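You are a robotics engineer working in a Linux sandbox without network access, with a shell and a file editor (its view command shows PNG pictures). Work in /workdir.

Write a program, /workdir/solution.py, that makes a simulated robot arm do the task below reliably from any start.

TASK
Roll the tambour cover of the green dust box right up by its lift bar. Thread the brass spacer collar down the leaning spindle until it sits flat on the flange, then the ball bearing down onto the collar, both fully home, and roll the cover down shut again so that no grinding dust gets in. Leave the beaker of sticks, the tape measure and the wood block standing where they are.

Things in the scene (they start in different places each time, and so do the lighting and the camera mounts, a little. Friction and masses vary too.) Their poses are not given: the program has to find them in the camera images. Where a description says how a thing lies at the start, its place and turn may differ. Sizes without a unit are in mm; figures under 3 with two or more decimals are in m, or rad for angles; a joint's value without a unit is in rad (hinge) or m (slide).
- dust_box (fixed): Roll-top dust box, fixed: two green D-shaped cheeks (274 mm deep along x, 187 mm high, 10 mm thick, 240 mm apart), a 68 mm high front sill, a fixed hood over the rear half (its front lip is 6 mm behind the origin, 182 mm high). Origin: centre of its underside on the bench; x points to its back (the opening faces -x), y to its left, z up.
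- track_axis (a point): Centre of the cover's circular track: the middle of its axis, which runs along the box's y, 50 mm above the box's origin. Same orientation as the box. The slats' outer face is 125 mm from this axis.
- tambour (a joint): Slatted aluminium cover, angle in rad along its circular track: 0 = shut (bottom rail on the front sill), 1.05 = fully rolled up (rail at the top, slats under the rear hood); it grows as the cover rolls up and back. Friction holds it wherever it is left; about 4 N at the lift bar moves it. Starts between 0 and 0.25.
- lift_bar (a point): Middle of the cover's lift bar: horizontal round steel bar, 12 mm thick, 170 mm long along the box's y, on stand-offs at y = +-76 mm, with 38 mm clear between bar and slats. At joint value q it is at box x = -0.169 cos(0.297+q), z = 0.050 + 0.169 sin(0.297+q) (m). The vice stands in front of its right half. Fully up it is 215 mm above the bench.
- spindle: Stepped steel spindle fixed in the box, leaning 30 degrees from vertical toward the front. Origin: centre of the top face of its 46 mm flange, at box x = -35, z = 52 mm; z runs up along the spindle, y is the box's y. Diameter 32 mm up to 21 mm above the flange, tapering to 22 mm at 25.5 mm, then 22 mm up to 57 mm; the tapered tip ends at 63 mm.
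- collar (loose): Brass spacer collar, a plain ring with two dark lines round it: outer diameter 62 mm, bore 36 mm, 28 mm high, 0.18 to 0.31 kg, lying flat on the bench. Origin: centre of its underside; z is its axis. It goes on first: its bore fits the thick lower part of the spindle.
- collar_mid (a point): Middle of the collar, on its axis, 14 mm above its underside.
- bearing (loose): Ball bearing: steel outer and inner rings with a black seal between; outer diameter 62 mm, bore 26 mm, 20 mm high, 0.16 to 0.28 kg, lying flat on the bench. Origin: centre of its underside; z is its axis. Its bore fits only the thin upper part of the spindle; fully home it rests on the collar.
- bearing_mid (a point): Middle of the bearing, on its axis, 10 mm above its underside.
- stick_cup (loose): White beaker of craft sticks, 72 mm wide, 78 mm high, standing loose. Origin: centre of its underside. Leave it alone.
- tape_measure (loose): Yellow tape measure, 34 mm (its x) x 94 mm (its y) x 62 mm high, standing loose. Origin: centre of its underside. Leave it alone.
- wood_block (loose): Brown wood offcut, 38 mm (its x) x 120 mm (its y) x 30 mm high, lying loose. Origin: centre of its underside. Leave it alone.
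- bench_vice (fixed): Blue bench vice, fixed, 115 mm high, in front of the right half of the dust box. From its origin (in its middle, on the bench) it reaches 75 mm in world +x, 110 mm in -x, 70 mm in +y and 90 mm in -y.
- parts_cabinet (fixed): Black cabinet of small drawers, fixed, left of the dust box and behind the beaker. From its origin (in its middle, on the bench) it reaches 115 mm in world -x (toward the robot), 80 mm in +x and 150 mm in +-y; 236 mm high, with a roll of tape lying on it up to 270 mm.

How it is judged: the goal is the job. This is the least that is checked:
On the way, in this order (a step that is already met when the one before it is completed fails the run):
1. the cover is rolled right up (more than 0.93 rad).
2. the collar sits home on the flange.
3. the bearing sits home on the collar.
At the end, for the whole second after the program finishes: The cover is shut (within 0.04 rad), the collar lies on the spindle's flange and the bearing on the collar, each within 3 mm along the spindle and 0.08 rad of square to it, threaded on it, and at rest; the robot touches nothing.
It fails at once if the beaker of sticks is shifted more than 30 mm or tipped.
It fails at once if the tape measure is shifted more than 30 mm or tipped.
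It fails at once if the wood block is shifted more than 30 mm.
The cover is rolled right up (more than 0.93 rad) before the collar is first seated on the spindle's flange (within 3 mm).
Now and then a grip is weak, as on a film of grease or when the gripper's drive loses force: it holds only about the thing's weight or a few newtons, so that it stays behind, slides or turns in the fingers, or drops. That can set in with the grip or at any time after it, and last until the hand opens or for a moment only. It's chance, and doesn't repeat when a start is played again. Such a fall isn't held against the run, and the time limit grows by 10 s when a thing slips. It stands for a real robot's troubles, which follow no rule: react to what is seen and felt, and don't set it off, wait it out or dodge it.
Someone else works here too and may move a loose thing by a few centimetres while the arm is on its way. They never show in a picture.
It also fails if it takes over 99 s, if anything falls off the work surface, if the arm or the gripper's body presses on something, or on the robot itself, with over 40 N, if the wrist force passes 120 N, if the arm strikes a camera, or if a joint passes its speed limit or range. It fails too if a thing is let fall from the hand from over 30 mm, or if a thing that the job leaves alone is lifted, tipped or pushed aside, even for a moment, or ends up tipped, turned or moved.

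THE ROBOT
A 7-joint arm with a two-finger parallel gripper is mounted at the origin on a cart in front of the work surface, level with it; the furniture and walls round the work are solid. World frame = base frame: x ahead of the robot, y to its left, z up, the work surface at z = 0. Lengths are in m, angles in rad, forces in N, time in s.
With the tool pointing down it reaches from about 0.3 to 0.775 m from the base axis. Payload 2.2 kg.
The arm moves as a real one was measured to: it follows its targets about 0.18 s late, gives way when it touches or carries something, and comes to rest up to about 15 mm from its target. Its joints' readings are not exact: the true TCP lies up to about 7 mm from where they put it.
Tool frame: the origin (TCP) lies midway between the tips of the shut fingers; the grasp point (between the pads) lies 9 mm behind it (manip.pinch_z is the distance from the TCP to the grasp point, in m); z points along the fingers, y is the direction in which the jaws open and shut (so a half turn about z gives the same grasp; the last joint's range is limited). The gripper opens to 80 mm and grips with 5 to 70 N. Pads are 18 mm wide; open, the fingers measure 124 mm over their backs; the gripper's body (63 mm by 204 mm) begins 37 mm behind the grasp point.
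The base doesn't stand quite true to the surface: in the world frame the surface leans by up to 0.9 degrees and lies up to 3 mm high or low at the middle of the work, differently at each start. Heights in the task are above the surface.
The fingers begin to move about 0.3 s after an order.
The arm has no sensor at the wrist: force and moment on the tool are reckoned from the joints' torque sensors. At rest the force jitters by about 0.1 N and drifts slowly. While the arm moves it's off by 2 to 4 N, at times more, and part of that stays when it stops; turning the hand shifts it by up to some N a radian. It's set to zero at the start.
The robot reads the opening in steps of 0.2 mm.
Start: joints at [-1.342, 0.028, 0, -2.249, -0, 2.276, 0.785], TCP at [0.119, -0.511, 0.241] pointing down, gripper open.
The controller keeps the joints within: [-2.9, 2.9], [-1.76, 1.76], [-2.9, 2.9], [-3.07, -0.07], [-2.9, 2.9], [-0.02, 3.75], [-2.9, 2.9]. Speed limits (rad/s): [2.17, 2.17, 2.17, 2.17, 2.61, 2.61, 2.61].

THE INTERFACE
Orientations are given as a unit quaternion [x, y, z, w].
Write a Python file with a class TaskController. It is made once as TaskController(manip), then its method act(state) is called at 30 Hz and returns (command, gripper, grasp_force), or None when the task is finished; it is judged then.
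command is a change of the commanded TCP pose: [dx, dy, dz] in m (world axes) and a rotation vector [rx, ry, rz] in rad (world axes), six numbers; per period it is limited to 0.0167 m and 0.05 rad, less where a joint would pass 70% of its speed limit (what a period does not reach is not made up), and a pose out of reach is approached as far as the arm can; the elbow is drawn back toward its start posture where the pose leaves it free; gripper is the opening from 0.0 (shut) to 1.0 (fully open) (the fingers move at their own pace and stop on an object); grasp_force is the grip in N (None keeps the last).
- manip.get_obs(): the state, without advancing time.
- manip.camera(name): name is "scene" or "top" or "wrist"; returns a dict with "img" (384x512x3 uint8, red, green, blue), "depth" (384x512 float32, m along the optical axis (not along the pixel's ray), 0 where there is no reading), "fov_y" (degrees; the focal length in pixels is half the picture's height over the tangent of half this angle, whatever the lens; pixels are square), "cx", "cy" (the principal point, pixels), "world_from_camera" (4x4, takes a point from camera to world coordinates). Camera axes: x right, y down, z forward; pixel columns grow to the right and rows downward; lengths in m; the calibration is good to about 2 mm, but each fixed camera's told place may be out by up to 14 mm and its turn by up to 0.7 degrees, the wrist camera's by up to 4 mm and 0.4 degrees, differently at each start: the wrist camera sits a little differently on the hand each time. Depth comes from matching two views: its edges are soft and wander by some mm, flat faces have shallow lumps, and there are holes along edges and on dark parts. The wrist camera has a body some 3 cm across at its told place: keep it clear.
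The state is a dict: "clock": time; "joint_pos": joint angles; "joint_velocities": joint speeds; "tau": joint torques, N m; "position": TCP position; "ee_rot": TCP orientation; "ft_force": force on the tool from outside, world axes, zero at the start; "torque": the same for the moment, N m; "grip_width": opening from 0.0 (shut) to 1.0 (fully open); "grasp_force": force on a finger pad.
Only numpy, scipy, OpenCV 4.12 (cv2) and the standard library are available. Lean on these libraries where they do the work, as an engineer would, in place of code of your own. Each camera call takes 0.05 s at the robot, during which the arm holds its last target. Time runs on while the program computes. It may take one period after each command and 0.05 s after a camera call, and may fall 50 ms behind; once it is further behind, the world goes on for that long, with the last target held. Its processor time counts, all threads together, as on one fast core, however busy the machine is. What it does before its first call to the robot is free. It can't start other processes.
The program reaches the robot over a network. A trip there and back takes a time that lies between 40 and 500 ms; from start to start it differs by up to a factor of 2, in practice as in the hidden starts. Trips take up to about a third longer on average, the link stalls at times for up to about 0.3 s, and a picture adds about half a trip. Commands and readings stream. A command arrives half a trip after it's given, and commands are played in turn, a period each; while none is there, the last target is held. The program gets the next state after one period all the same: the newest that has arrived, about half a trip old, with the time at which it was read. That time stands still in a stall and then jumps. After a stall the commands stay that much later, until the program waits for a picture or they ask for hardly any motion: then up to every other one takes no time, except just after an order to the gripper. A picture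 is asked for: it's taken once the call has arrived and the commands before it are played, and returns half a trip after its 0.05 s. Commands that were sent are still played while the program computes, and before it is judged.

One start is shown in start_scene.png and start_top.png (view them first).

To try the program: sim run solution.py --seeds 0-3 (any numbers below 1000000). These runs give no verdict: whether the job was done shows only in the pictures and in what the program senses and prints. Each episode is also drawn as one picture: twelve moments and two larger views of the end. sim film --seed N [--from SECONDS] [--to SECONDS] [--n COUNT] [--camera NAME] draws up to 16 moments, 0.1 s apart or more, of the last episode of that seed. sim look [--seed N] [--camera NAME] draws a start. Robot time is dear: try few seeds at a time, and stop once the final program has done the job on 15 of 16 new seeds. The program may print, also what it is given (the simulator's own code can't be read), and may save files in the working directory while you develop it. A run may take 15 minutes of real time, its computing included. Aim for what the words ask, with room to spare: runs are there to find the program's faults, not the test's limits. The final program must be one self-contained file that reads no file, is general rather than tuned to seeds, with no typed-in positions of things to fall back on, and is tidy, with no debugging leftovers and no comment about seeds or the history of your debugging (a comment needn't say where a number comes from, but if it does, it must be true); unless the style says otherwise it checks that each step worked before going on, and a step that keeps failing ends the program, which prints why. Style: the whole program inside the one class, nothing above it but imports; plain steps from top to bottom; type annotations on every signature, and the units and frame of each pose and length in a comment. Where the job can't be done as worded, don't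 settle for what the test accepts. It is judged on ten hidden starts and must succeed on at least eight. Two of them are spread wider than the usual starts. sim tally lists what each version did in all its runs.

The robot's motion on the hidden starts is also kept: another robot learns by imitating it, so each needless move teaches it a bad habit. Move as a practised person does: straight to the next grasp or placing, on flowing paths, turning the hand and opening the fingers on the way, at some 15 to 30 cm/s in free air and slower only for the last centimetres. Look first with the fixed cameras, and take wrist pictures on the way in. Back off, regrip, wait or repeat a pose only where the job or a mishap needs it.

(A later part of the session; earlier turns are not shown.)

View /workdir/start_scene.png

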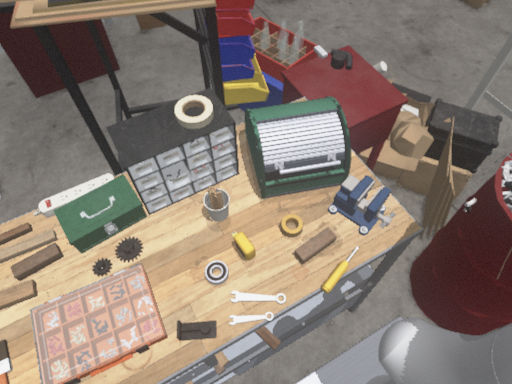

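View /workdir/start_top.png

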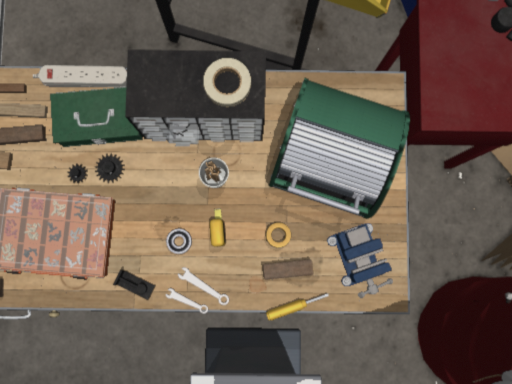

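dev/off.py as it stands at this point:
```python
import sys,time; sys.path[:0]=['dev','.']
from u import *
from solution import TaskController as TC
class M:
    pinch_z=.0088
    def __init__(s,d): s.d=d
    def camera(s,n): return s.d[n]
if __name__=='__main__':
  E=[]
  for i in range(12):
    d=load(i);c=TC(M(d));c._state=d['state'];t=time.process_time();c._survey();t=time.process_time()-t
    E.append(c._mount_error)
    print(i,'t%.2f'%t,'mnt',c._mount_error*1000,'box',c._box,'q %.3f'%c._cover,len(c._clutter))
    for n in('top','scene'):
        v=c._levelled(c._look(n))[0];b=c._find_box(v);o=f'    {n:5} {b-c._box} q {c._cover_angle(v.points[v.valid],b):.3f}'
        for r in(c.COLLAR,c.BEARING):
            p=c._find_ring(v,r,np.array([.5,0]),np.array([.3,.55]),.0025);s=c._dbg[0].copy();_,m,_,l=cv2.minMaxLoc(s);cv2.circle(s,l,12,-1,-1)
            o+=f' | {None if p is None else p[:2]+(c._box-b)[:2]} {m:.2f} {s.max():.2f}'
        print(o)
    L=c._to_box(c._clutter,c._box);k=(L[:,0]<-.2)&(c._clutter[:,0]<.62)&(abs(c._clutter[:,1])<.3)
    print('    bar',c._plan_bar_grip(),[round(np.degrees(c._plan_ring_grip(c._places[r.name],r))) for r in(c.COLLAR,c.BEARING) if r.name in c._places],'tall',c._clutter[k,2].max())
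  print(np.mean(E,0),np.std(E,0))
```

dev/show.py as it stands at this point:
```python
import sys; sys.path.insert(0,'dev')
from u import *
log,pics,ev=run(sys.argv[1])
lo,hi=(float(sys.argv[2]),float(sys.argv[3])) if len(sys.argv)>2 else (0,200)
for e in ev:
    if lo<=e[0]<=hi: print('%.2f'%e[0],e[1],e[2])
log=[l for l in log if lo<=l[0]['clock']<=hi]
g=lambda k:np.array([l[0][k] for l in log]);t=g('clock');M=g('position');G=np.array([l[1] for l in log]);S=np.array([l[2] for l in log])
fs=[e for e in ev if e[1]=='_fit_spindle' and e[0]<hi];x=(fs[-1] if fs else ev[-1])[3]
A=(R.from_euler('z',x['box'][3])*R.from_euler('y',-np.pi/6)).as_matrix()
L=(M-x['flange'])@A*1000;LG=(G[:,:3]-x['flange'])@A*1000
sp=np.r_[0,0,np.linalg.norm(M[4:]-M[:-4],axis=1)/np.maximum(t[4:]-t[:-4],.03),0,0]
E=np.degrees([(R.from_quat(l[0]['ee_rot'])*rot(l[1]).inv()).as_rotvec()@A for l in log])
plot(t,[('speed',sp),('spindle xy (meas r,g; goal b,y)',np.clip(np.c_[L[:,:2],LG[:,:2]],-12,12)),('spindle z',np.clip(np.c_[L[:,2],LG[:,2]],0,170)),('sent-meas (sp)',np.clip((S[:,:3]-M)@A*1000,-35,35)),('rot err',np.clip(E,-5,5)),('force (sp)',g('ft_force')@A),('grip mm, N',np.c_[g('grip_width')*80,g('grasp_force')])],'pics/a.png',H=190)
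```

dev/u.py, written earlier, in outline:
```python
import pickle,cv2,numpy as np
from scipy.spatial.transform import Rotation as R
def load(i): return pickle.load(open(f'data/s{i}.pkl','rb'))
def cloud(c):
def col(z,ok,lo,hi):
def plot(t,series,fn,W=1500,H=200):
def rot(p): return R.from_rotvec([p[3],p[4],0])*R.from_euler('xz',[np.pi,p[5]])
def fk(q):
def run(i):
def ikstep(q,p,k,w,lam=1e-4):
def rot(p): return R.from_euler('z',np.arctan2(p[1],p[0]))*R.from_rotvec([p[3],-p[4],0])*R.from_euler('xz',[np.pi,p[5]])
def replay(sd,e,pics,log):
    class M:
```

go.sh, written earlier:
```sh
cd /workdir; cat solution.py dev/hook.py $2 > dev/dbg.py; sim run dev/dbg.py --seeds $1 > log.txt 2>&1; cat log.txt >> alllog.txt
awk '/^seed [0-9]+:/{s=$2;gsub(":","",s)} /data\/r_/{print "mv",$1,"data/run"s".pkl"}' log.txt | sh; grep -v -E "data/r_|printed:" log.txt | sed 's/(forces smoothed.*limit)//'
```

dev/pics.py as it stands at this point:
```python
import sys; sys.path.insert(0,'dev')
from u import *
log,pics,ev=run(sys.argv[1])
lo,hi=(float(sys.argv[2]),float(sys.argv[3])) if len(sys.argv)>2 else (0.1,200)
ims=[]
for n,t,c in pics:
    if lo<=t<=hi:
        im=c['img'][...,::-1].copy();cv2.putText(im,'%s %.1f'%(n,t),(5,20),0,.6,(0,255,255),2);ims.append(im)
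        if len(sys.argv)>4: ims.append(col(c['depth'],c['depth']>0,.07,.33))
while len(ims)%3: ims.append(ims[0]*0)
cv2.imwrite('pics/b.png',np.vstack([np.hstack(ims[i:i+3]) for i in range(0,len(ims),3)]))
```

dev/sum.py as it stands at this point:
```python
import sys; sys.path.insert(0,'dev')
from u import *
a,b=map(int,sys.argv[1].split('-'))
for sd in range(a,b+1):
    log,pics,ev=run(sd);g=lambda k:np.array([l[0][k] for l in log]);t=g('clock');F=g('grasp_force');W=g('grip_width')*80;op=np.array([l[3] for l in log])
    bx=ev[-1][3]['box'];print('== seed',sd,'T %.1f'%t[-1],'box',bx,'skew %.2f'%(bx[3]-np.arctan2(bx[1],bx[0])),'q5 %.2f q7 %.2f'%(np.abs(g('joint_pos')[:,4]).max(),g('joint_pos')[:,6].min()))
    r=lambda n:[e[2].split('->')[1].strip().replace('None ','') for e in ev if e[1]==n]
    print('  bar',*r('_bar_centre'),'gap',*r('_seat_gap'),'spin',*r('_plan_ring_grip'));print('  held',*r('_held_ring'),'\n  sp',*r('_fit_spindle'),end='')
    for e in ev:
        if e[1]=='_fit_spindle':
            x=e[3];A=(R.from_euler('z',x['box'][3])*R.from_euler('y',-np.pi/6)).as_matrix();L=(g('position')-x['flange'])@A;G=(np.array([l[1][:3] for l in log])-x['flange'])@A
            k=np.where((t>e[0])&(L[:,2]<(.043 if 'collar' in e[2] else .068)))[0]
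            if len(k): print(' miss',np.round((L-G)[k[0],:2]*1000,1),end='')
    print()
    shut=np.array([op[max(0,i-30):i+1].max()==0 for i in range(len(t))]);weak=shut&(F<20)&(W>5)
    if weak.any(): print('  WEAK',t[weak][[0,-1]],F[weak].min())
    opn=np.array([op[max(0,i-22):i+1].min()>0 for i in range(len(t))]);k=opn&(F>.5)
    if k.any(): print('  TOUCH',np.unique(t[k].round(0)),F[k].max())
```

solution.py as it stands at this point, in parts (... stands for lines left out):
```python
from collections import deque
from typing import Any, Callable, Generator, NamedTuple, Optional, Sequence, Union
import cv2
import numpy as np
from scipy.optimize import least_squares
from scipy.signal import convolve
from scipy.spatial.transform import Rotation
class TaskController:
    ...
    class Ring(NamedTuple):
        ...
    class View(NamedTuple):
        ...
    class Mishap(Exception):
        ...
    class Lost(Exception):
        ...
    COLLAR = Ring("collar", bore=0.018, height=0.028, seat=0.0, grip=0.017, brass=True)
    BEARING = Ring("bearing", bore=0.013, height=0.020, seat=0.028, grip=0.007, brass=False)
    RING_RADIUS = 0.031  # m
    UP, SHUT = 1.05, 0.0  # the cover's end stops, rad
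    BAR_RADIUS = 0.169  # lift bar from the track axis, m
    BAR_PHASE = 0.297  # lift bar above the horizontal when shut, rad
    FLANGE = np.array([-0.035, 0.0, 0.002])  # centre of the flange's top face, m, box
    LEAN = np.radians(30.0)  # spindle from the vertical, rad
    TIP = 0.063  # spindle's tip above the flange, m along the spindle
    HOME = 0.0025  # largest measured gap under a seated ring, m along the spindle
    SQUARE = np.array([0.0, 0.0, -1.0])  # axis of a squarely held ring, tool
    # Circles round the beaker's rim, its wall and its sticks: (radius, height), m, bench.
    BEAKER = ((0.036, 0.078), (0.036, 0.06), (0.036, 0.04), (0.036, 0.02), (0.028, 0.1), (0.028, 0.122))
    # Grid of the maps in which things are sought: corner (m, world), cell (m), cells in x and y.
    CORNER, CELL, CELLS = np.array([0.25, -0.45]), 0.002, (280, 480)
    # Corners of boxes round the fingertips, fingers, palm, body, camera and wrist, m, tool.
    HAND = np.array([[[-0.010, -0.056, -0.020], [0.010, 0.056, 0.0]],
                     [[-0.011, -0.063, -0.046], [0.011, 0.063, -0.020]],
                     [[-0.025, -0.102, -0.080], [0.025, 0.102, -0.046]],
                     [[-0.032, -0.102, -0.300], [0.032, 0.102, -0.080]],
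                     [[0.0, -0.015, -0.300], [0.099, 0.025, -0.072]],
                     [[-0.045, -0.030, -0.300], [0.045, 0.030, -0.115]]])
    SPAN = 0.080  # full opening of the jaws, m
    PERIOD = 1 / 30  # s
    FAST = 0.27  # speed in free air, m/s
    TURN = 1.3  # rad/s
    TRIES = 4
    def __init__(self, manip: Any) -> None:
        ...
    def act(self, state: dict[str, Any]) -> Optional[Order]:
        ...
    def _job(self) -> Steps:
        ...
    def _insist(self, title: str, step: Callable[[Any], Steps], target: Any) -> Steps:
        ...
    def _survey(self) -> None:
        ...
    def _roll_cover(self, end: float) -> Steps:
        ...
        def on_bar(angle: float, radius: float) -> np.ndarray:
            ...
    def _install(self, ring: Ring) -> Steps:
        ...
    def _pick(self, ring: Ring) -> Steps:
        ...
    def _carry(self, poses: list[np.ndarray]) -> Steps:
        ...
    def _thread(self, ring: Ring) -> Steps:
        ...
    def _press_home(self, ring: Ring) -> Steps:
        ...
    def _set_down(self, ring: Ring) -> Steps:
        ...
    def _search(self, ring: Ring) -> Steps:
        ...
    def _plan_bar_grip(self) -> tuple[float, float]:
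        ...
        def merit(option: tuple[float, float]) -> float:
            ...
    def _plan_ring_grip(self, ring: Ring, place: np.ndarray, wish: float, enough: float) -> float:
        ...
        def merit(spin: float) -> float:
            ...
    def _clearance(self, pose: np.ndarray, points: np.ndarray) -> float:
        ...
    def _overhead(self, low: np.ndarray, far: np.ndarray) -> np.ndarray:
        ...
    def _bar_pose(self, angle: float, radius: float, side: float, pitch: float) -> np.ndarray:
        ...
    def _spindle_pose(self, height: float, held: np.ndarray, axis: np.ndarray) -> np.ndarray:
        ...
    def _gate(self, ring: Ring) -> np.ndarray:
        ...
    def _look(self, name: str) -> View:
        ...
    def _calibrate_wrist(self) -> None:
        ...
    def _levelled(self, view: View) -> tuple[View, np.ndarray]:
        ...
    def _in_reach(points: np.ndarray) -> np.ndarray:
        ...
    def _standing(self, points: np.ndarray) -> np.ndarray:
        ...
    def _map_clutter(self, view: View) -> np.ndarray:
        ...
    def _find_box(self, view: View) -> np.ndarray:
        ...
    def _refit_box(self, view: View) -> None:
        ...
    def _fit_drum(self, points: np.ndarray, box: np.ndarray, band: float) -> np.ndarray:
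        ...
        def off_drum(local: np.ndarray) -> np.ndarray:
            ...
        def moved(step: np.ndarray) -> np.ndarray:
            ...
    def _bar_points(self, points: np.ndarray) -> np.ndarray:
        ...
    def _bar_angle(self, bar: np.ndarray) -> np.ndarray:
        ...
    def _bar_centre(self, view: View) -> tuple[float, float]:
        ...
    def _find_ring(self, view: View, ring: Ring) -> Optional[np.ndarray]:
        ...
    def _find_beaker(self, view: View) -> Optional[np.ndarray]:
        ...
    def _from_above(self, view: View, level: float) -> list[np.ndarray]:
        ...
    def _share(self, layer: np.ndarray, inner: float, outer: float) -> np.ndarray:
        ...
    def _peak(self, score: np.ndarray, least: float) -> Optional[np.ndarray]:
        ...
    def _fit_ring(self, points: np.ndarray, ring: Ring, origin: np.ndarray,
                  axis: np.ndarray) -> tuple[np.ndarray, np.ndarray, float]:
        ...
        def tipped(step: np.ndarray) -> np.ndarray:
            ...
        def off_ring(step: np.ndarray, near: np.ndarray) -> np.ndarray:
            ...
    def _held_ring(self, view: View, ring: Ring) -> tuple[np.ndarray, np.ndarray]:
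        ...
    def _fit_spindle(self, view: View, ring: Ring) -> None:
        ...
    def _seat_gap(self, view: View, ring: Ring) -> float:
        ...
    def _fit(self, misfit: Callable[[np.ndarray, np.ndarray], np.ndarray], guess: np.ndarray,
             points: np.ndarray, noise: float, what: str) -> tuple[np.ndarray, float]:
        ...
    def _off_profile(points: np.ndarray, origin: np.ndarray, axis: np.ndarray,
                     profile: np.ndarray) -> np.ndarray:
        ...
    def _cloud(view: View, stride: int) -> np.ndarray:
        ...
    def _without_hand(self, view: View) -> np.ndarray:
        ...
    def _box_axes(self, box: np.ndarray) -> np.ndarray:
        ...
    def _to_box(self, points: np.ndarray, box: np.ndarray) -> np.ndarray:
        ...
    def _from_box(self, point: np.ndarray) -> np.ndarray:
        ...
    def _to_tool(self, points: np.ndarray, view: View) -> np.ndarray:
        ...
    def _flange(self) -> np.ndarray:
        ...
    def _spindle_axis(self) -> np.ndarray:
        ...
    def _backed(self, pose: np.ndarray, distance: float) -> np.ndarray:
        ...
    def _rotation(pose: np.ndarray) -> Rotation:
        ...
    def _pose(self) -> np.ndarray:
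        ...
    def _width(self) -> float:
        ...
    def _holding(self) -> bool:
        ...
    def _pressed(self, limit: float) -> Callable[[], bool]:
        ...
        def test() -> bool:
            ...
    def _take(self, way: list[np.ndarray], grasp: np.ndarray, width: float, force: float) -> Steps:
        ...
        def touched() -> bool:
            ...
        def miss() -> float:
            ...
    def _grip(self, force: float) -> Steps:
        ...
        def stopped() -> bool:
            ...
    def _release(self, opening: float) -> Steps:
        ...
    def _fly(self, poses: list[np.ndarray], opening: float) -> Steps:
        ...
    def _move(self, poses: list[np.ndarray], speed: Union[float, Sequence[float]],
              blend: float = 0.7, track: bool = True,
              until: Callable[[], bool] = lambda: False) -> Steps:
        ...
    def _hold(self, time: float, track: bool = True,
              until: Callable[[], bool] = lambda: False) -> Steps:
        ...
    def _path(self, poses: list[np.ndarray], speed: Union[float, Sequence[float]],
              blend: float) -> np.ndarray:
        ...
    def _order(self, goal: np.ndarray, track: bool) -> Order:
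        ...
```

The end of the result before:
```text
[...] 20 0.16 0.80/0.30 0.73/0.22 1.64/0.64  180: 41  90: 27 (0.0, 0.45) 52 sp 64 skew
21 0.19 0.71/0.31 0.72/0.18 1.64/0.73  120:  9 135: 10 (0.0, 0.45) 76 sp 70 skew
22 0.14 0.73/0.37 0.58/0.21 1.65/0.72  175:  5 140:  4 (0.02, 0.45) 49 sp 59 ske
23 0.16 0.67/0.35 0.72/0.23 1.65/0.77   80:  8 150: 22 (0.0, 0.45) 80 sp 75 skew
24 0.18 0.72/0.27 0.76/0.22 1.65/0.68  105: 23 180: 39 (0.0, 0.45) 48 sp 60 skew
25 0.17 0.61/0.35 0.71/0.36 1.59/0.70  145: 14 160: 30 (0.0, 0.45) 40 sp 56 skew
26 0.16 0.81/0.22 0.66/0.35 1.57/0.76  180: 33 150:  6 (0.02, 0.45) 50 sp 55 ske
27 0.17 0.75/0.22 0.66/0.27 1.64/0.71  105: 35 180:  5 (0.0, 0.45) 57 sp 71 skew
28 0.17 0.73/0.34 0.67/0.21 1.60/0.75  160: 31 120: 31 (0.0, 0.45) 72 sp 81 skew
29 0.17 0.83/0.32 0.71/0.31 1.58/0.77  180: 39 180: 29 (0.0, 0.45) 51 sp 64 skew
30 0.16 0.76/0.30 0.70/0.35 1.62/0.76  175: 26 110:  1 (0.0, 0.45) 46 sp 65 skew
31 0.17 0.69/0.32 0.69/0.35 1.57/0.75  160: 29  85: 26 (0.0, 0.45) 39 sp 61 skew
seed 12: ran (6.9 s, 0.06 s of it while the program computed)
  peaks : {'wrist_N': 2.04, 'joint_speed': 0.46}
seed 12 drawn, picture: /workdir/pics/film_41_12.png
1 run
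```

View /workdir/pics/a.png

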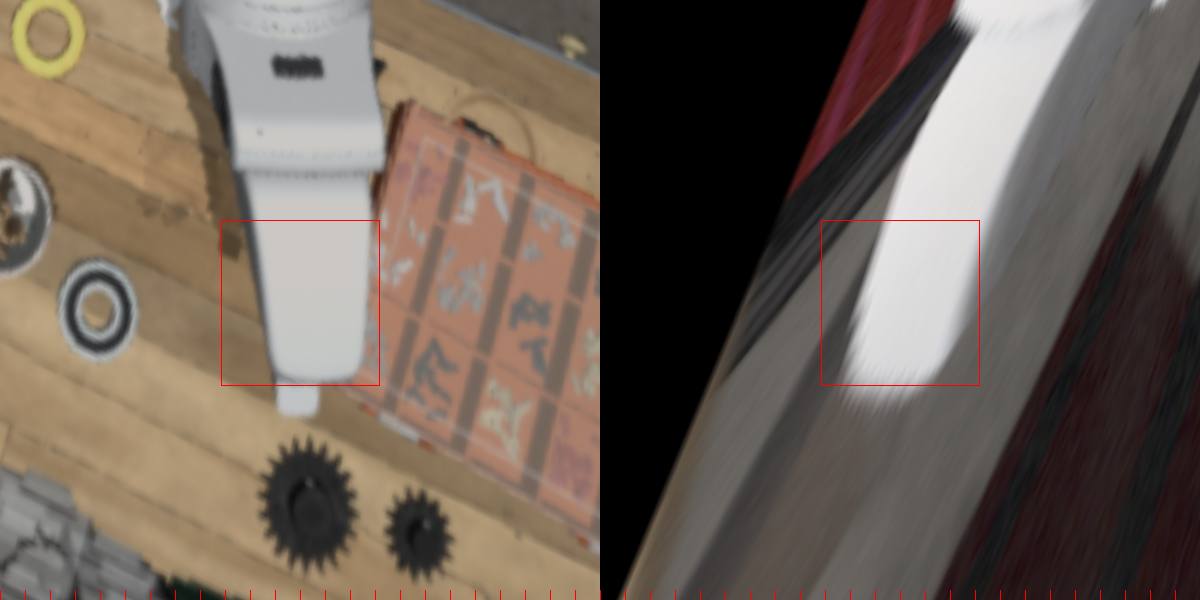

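```bash
cd /workdir; sed -i 's/\[\[-0.025, -0.102, -0.080\], \[0.025, 0.102, -0.046\]\]/[[-0.023, -0.102, -0.080], [0.023, 0.102, -0.046]]/' solution.py
cat > dev/after.py <<'E'
_J = TaskController
class TaskController(_J):
    def _job(s):
        yield from super()._job()
        s.ev.append((s._state['clock'], 'END', ' -> ', s.ev[-1][3]))
        yield from s._move([np.r_[s._goal[:2], .25, 0, .2, 1.5], np.array([.25,-.45,.27,0,0,1.5])], .4)
        yield from s._hold(.2); s._look('top')
E
cat >> dev/sum.py <<'E'
    sys.path.insert(0,'.')
    from off import M,TC
    c=TC(M({n:x for n,_,x in pics[:3]}));c._state=log[0][0];c._survey();P=c._clutter
    for p in c._places.values(): P=P[np.linalg.norm(P[:,:2]-p,axis=1)>.045]
    x,y,z=c._to_box(P,c._box).T;P=P[~((abs(y)<.115)&(np.hypot(x,z)<.195))]+np.r_[(ev[-1][3]['flange']-c._flange())[:2],.003]
    D=[]
    for l in log[::3]:
        c._state=l[0];c._goal=l[1];p=c._pose();D.append(c._clearance(p,P[np.linalg.norm(P[:,:2]-p[:2],axis=1)<.2]))
    D=np.array(D);print('  clear',*['%.1fs:%d'%(t[::3][i],D[i]*1000) for i in range(len(D)) if D[i]<.02 and i==max(0,i-8)+D[max(0,i-8):i+9].argmin()])
    A=[x['img'] for n,_,x in pics if n=='top']
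    if len(A)>1:
        a0,a1=[cv2.cvtColor(i,cv2.COLOR_RGB2GRAY)[120:310,110:360].astype(float) for i in (A[0],A[-1])];a1*=np.median(a0)/np.median(a1)
        rel=[pics[e[3]['npic']-1][2]['img'][130:,100:412,::-1] for e in ev if e[1]=='_seat_gap'];rel=[rel[0],rel[-1]]
        globals().setdefault('ims',[]).append(cv2.putText(np.hstack([cv2.resize(np.clip(128+2*(a1-a0),0,255).astype(np.uint8),(500,380))[...,None].repeat(3,2),cv2.resize(np.vstack(rel),(233,380))]),str(sd),(5,25),0,.8,(0,0,255),2))
if 'ims' in globals():
    if len(ims)%2: ims.append(ims[0]*0)
    cv2.imwrite('pics/b.png',np.vstack([np.hstack(ims[i:i+2]) for i in range(0,len(ims),2)]))
E
python3 - <<'E'
s=open('/workdir/dev/sum.py').read()
s=s.replace("a,b=map(int,sys.argv[1].split('-'))\nfor sd in range(a,b+1):","for sd in [k for p in sys.argv[1].split(',') for k in range(int(p.split('-')[0]),int(p.split('-')[-1])+1)]:")
open('/workdir/dev/sum.py','w').write(s)
E
bash dev/go.sh 11,22,26,30 dev/after.py; python3 dev/sum.py 11,22,26,30
```

View /workdir/pics/b.png

```text
seed 11: ran (26.67 s, 0.46 s of it while the program computed)
  peaks : {'wrist_N': 26.53, 'joint_speed': 0.37}
    At 13.0 s, threading the collar: the fingers met something on the way in
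    At 16.8 s, threading the collar: the fingers met something on the way in
    At 20.9 s, threading the collar: the fingers met something on the way in
    At 24.9 s, threading the collar: the fingers met something on the way in
    Stopped: threading the collar failed 4 times
seed 22: ran (59.03 s)
  peaks : {'wrist_N': 24.42, 'joint_speed': 0.63}
    At 31.1 s, threading the bearing: it has shifted in the fingers
    Done: the collar and the bearing are home and the cover is shut.
seed 26: ran (44.87 s, 0.07 s of it while the program computed)
  peaks : {'wrist_N': 11.49, 'joint_speed': 0.65}
    Done: the collar and the bearing are home and the cover is shut.
seed 30: ran (44.83 s, 0.08 s of it while the program computed)
  peaks : {'wrist_N': 10.79, 'joint_speed': 0.66}
    Done: the collar and the bearing are home and the cover is shut.
seed 11 drawn, picture: /workdir/pics/film_45_11.png
seed 22 drawn, picture: /workdir/pics/film_45_22.png
seed 26 drawn, picture: /workdir/pics/film_45_26.png
seed 30 drawn, picture: /workdir/pics/film_45_30.png
4 run
== seed 11 T 25.3 box [ 0.6967 -0.1772  0.0562 -0.3047] skew -0.06 q5 0.17 q7 -2.44
  bar (0.0375, 0.1691) (1.0591, 0.1655) gap spin 3.0543 3.2289 3.2289 3.2289 3.2289 3.2289 3.2289 3.2289
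  held 
  sp
  clear 14.2s:0 18.1s:2 22.3s:3 25.3s:4
== seed 22 T 57.5 box [ 0.7068 -0.1888  0.055  -0.1502] skew 0.11 q5 0.23 q7 -2.63
  bar (0.1103, 0.1698) (1.0480, 0.1670) (1.0484, 0.1673) (-0.0038, 0.1705) gap 0.0013 0.0012 spin 3.0543 1.6581 2.4435 2.5307 2.6180
  held ([0.0044 0.     0.0205], [-0.0374  0.0007 -0.9993]) ([ 0.0021 -0.0001  0.0065], [ 0.0075  0.0114 -0.9999]) 
  sp [-0.0006  0.0009 -0.0011] [-0.001   0.0008 -0.0013] miss [-0.4 -0.2] miss [-0.5 -0.6]
  clear 13.7s:0 22.0s:10 29.4s:4 34.2s:6 36.2s:6 38.7s:9 41.1s:10 46.9s:12
== seed 26 T 43.3 box [ 0.7115 -0.1738  0.0543 -0.149 ] skew 0.09 q5 0.25 q7 -2.64
  bar (0.2003, 0.1695) (1.0484, 0.1674) (1.0494, 0.1679) (-0.0022, 0.1702) gap 0.0001 0.0002 spin 3.1416 2.7925 2.8798 2.7053
  held ([0.0036 0.     0.0186], [ 0.0115  0.0099 -0.9999]) ([ 0.0033 -0.0001  0.0092], [ 0.0115  0.0054 -0.9999]) 
  sp [-0.0014 -0.0132  0.0009] [-0.0021 -0.0134  0.0002] miss [-0.7 -0.6] miss [ 0.5 -0.6]
  clear 19.9s:8 24.6s:6 25.8s:7 31.7s:9
== seed 30 T 43.2 box [ 0.6999 -0.177   0.0568 -0.1701] skew 0.08 q5 0.29 q7 -2.63
  bar (0.1970, 0.1688) (1.0547, 0.1675) (1.0553, 0.1681) (-0.0003, 0.1692) gap -0.0005 -0.0000 spin 3.0543 3.1416 1.9199 1.9199
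  held ([ 0.0032 -0.0002  0.0188], [ 0.0106  0.0116 -0.9999]) ([0.0024 0.0002 0.0091], [ 0.0185 -0.0169 -0.9997]) 
  sp [0.0003 0.0001 0.0009] [-0.0001  0.0007  0.0003] miss [-1.5 -0.5] miss [-0.3 -0.6]
  clear 14.5s:6 20.7s:10 26.8s:-2 32.4s:10
```

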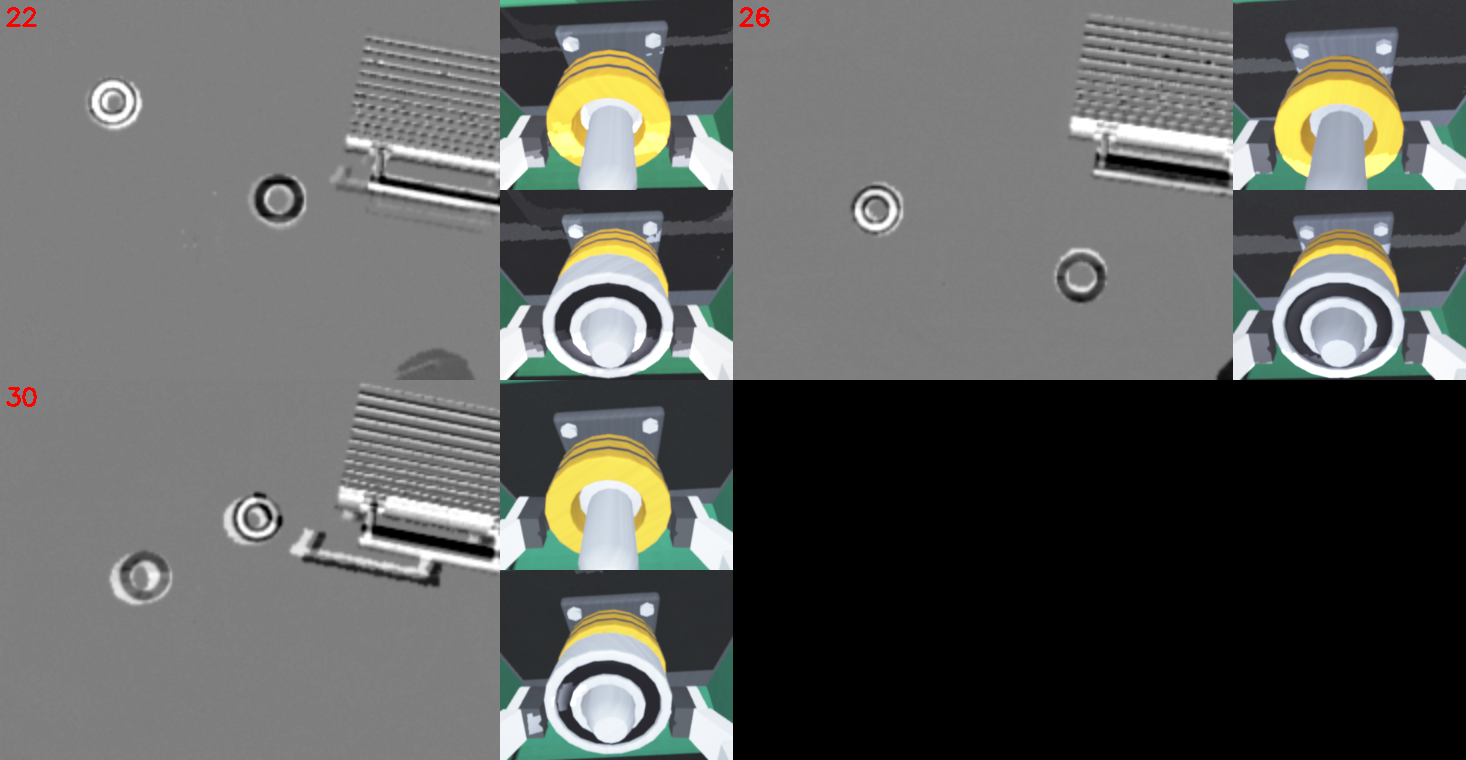

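```bash
cd /workdir; python3 dev/show.py 22 24 34; cp pics/a.png pics/c.png; python3 dev/show.py 11 9 18; sim film --seed 11 --from 11.5 --to 13.3 --n 4; python3 - <<'E'
import sys; sys.path[:0]=['dev']
from u import *
log,pics,ev=run(11)
for l in log[::3]:
    if 11.8<l[0]['clock']<13.4: print(l[0]['clock'],l[0]['position'],l[0]['ft_force'],l[0]['torque'])
E
```

View /workdir/pics/c.png

View /workdir/pics/film_45_11.png

```text
24.68 _find_ring _ bearing -> [0.666 0.236] 
24.68 _fit_ring _ bearing [0.666 0.236 0.   ] [0. 0. 1.] -> ([ 0.67    0.2344 -0.0003], [ 0.0054 -0.      1.    ], 0.9502) 
24.68 _plan_ring_grip bearing [0.67   0.2344] -> 2.5307 
28.16 _grip 60.0000 -> None 
28.16 _take _ [0.67   0.2344 0.0074 0.     0.     2.5307] -> None 
28.16 _pick bearing -> None 
31.12 _carry _ -> None 
31.12 _fit_ring _ bearing [0.    0.    0.007] [ 0.  0. -1.] -> ([ 0.0118 -0.0012  0.0059], [-0.7796  0.0837 -0.6206], 0.9578) 
11.14 _find_ring _ collar -> [0.664 0.118] 
11.14 _fit_ring _ collar [0.664 0.118 0.   ] [0. 0. 1.] -> ([0.6695 0.1187 0.    ], [-0.0031 -0.0011  1.    ], 0.9610) 
11.14 _plan_ring_grip collar [0.6695 0.1187] -> 3.2289 
12.96 _release 1.0000 -> _ 
13.33 _plan_ring_grip collar [0.6695 0.1187] -> 3.2289 
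15.04 _find_ring _ collar -> [0.664 0.118] 
15.04 _fit_ring _ collar [0.664 0.118 0.   ] [0. 0. 1.] -> ([0.6691 0.1184 0.    ], [-0.0017  0.0013  1.    ], 0.9500) 
15.04 _plan_ring_grip collar [0.6691 0.1184] -> 3.2289 
16.82 _release 1.0000 -> _ 
17.19 _plan_ring_grip collar [0.6691 0.1184] -> 3.2289 
picture: /workdir/pics/part_0_11.png
11.825 [0.6555 0.1173 0.0984] [-1.1227  1.0194  2.0048] [-0.1005  0.0742 -0.0842]
11.925 [0.6587 0.117  0.0971] [-1.1469  2.2404  2.3451] [-0.1225  0.0448 -0.1264]
12.0333 [0.6625 0.1167 0.0903] [-0.5157  3.6578  2.3484] [-0.1412 -0.0031 -0.1743]
12.1333 [0.6643 0.1162 0.0786] [-0.6522  0.8721  2.7688] [-0.1296  0.0357 -0.0558]
12.2333 [0.6651 0.1161 0.0643] [-1.2054  0.8884  2.9907] [-0.1481  0.0678 -0.0746]
12.325 [0.6658 0.1164 0.0521] [-0.9316  0.1641  0.1322] [-0.0527 -0.0484 -0.0326]
12.4333 [0.6681 0.1156 0.0497] [-9.2015 -0.5366 11.3964] [-0.131   0.5067 -0.0046]
12.5333 [0.6693 0.1149 0.0496] [-12.9024  -1.4544  13.6586] [-0.0844  0.6217  0.0228]
12.625 [0.6698 0.1147 0.0494] [-14.5284  -2.4033  15.769 ] [-0.0899  0.7678  0.0822]
12.7333 [0.6701 0.1148 0.0492] [-16.7914  -3.6156  18.0629] [-0.0492  0.9008  0.164 ]
12.8333 [0.6702 0.1151 0.049 ] [-18.2383  -4.1669  19.9688] [-0.0515  1.0072  0.1861]
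12.925 [0.6704 0.1152 0.0491] [-14.5336  -1.5557  14.88  ] [-0.0312  0.7118  0.0649]
13.1083 [0.6708 0.1143 0.0498] [-6.25    1.7184  5.864 ] [-0.1913  0.2891 -0.1478]
13.3083 [0.671  0.1138 0.0502] [-6.8547  1.1199  5.5038] [-0.1707  0.2463 -0.1619]
```

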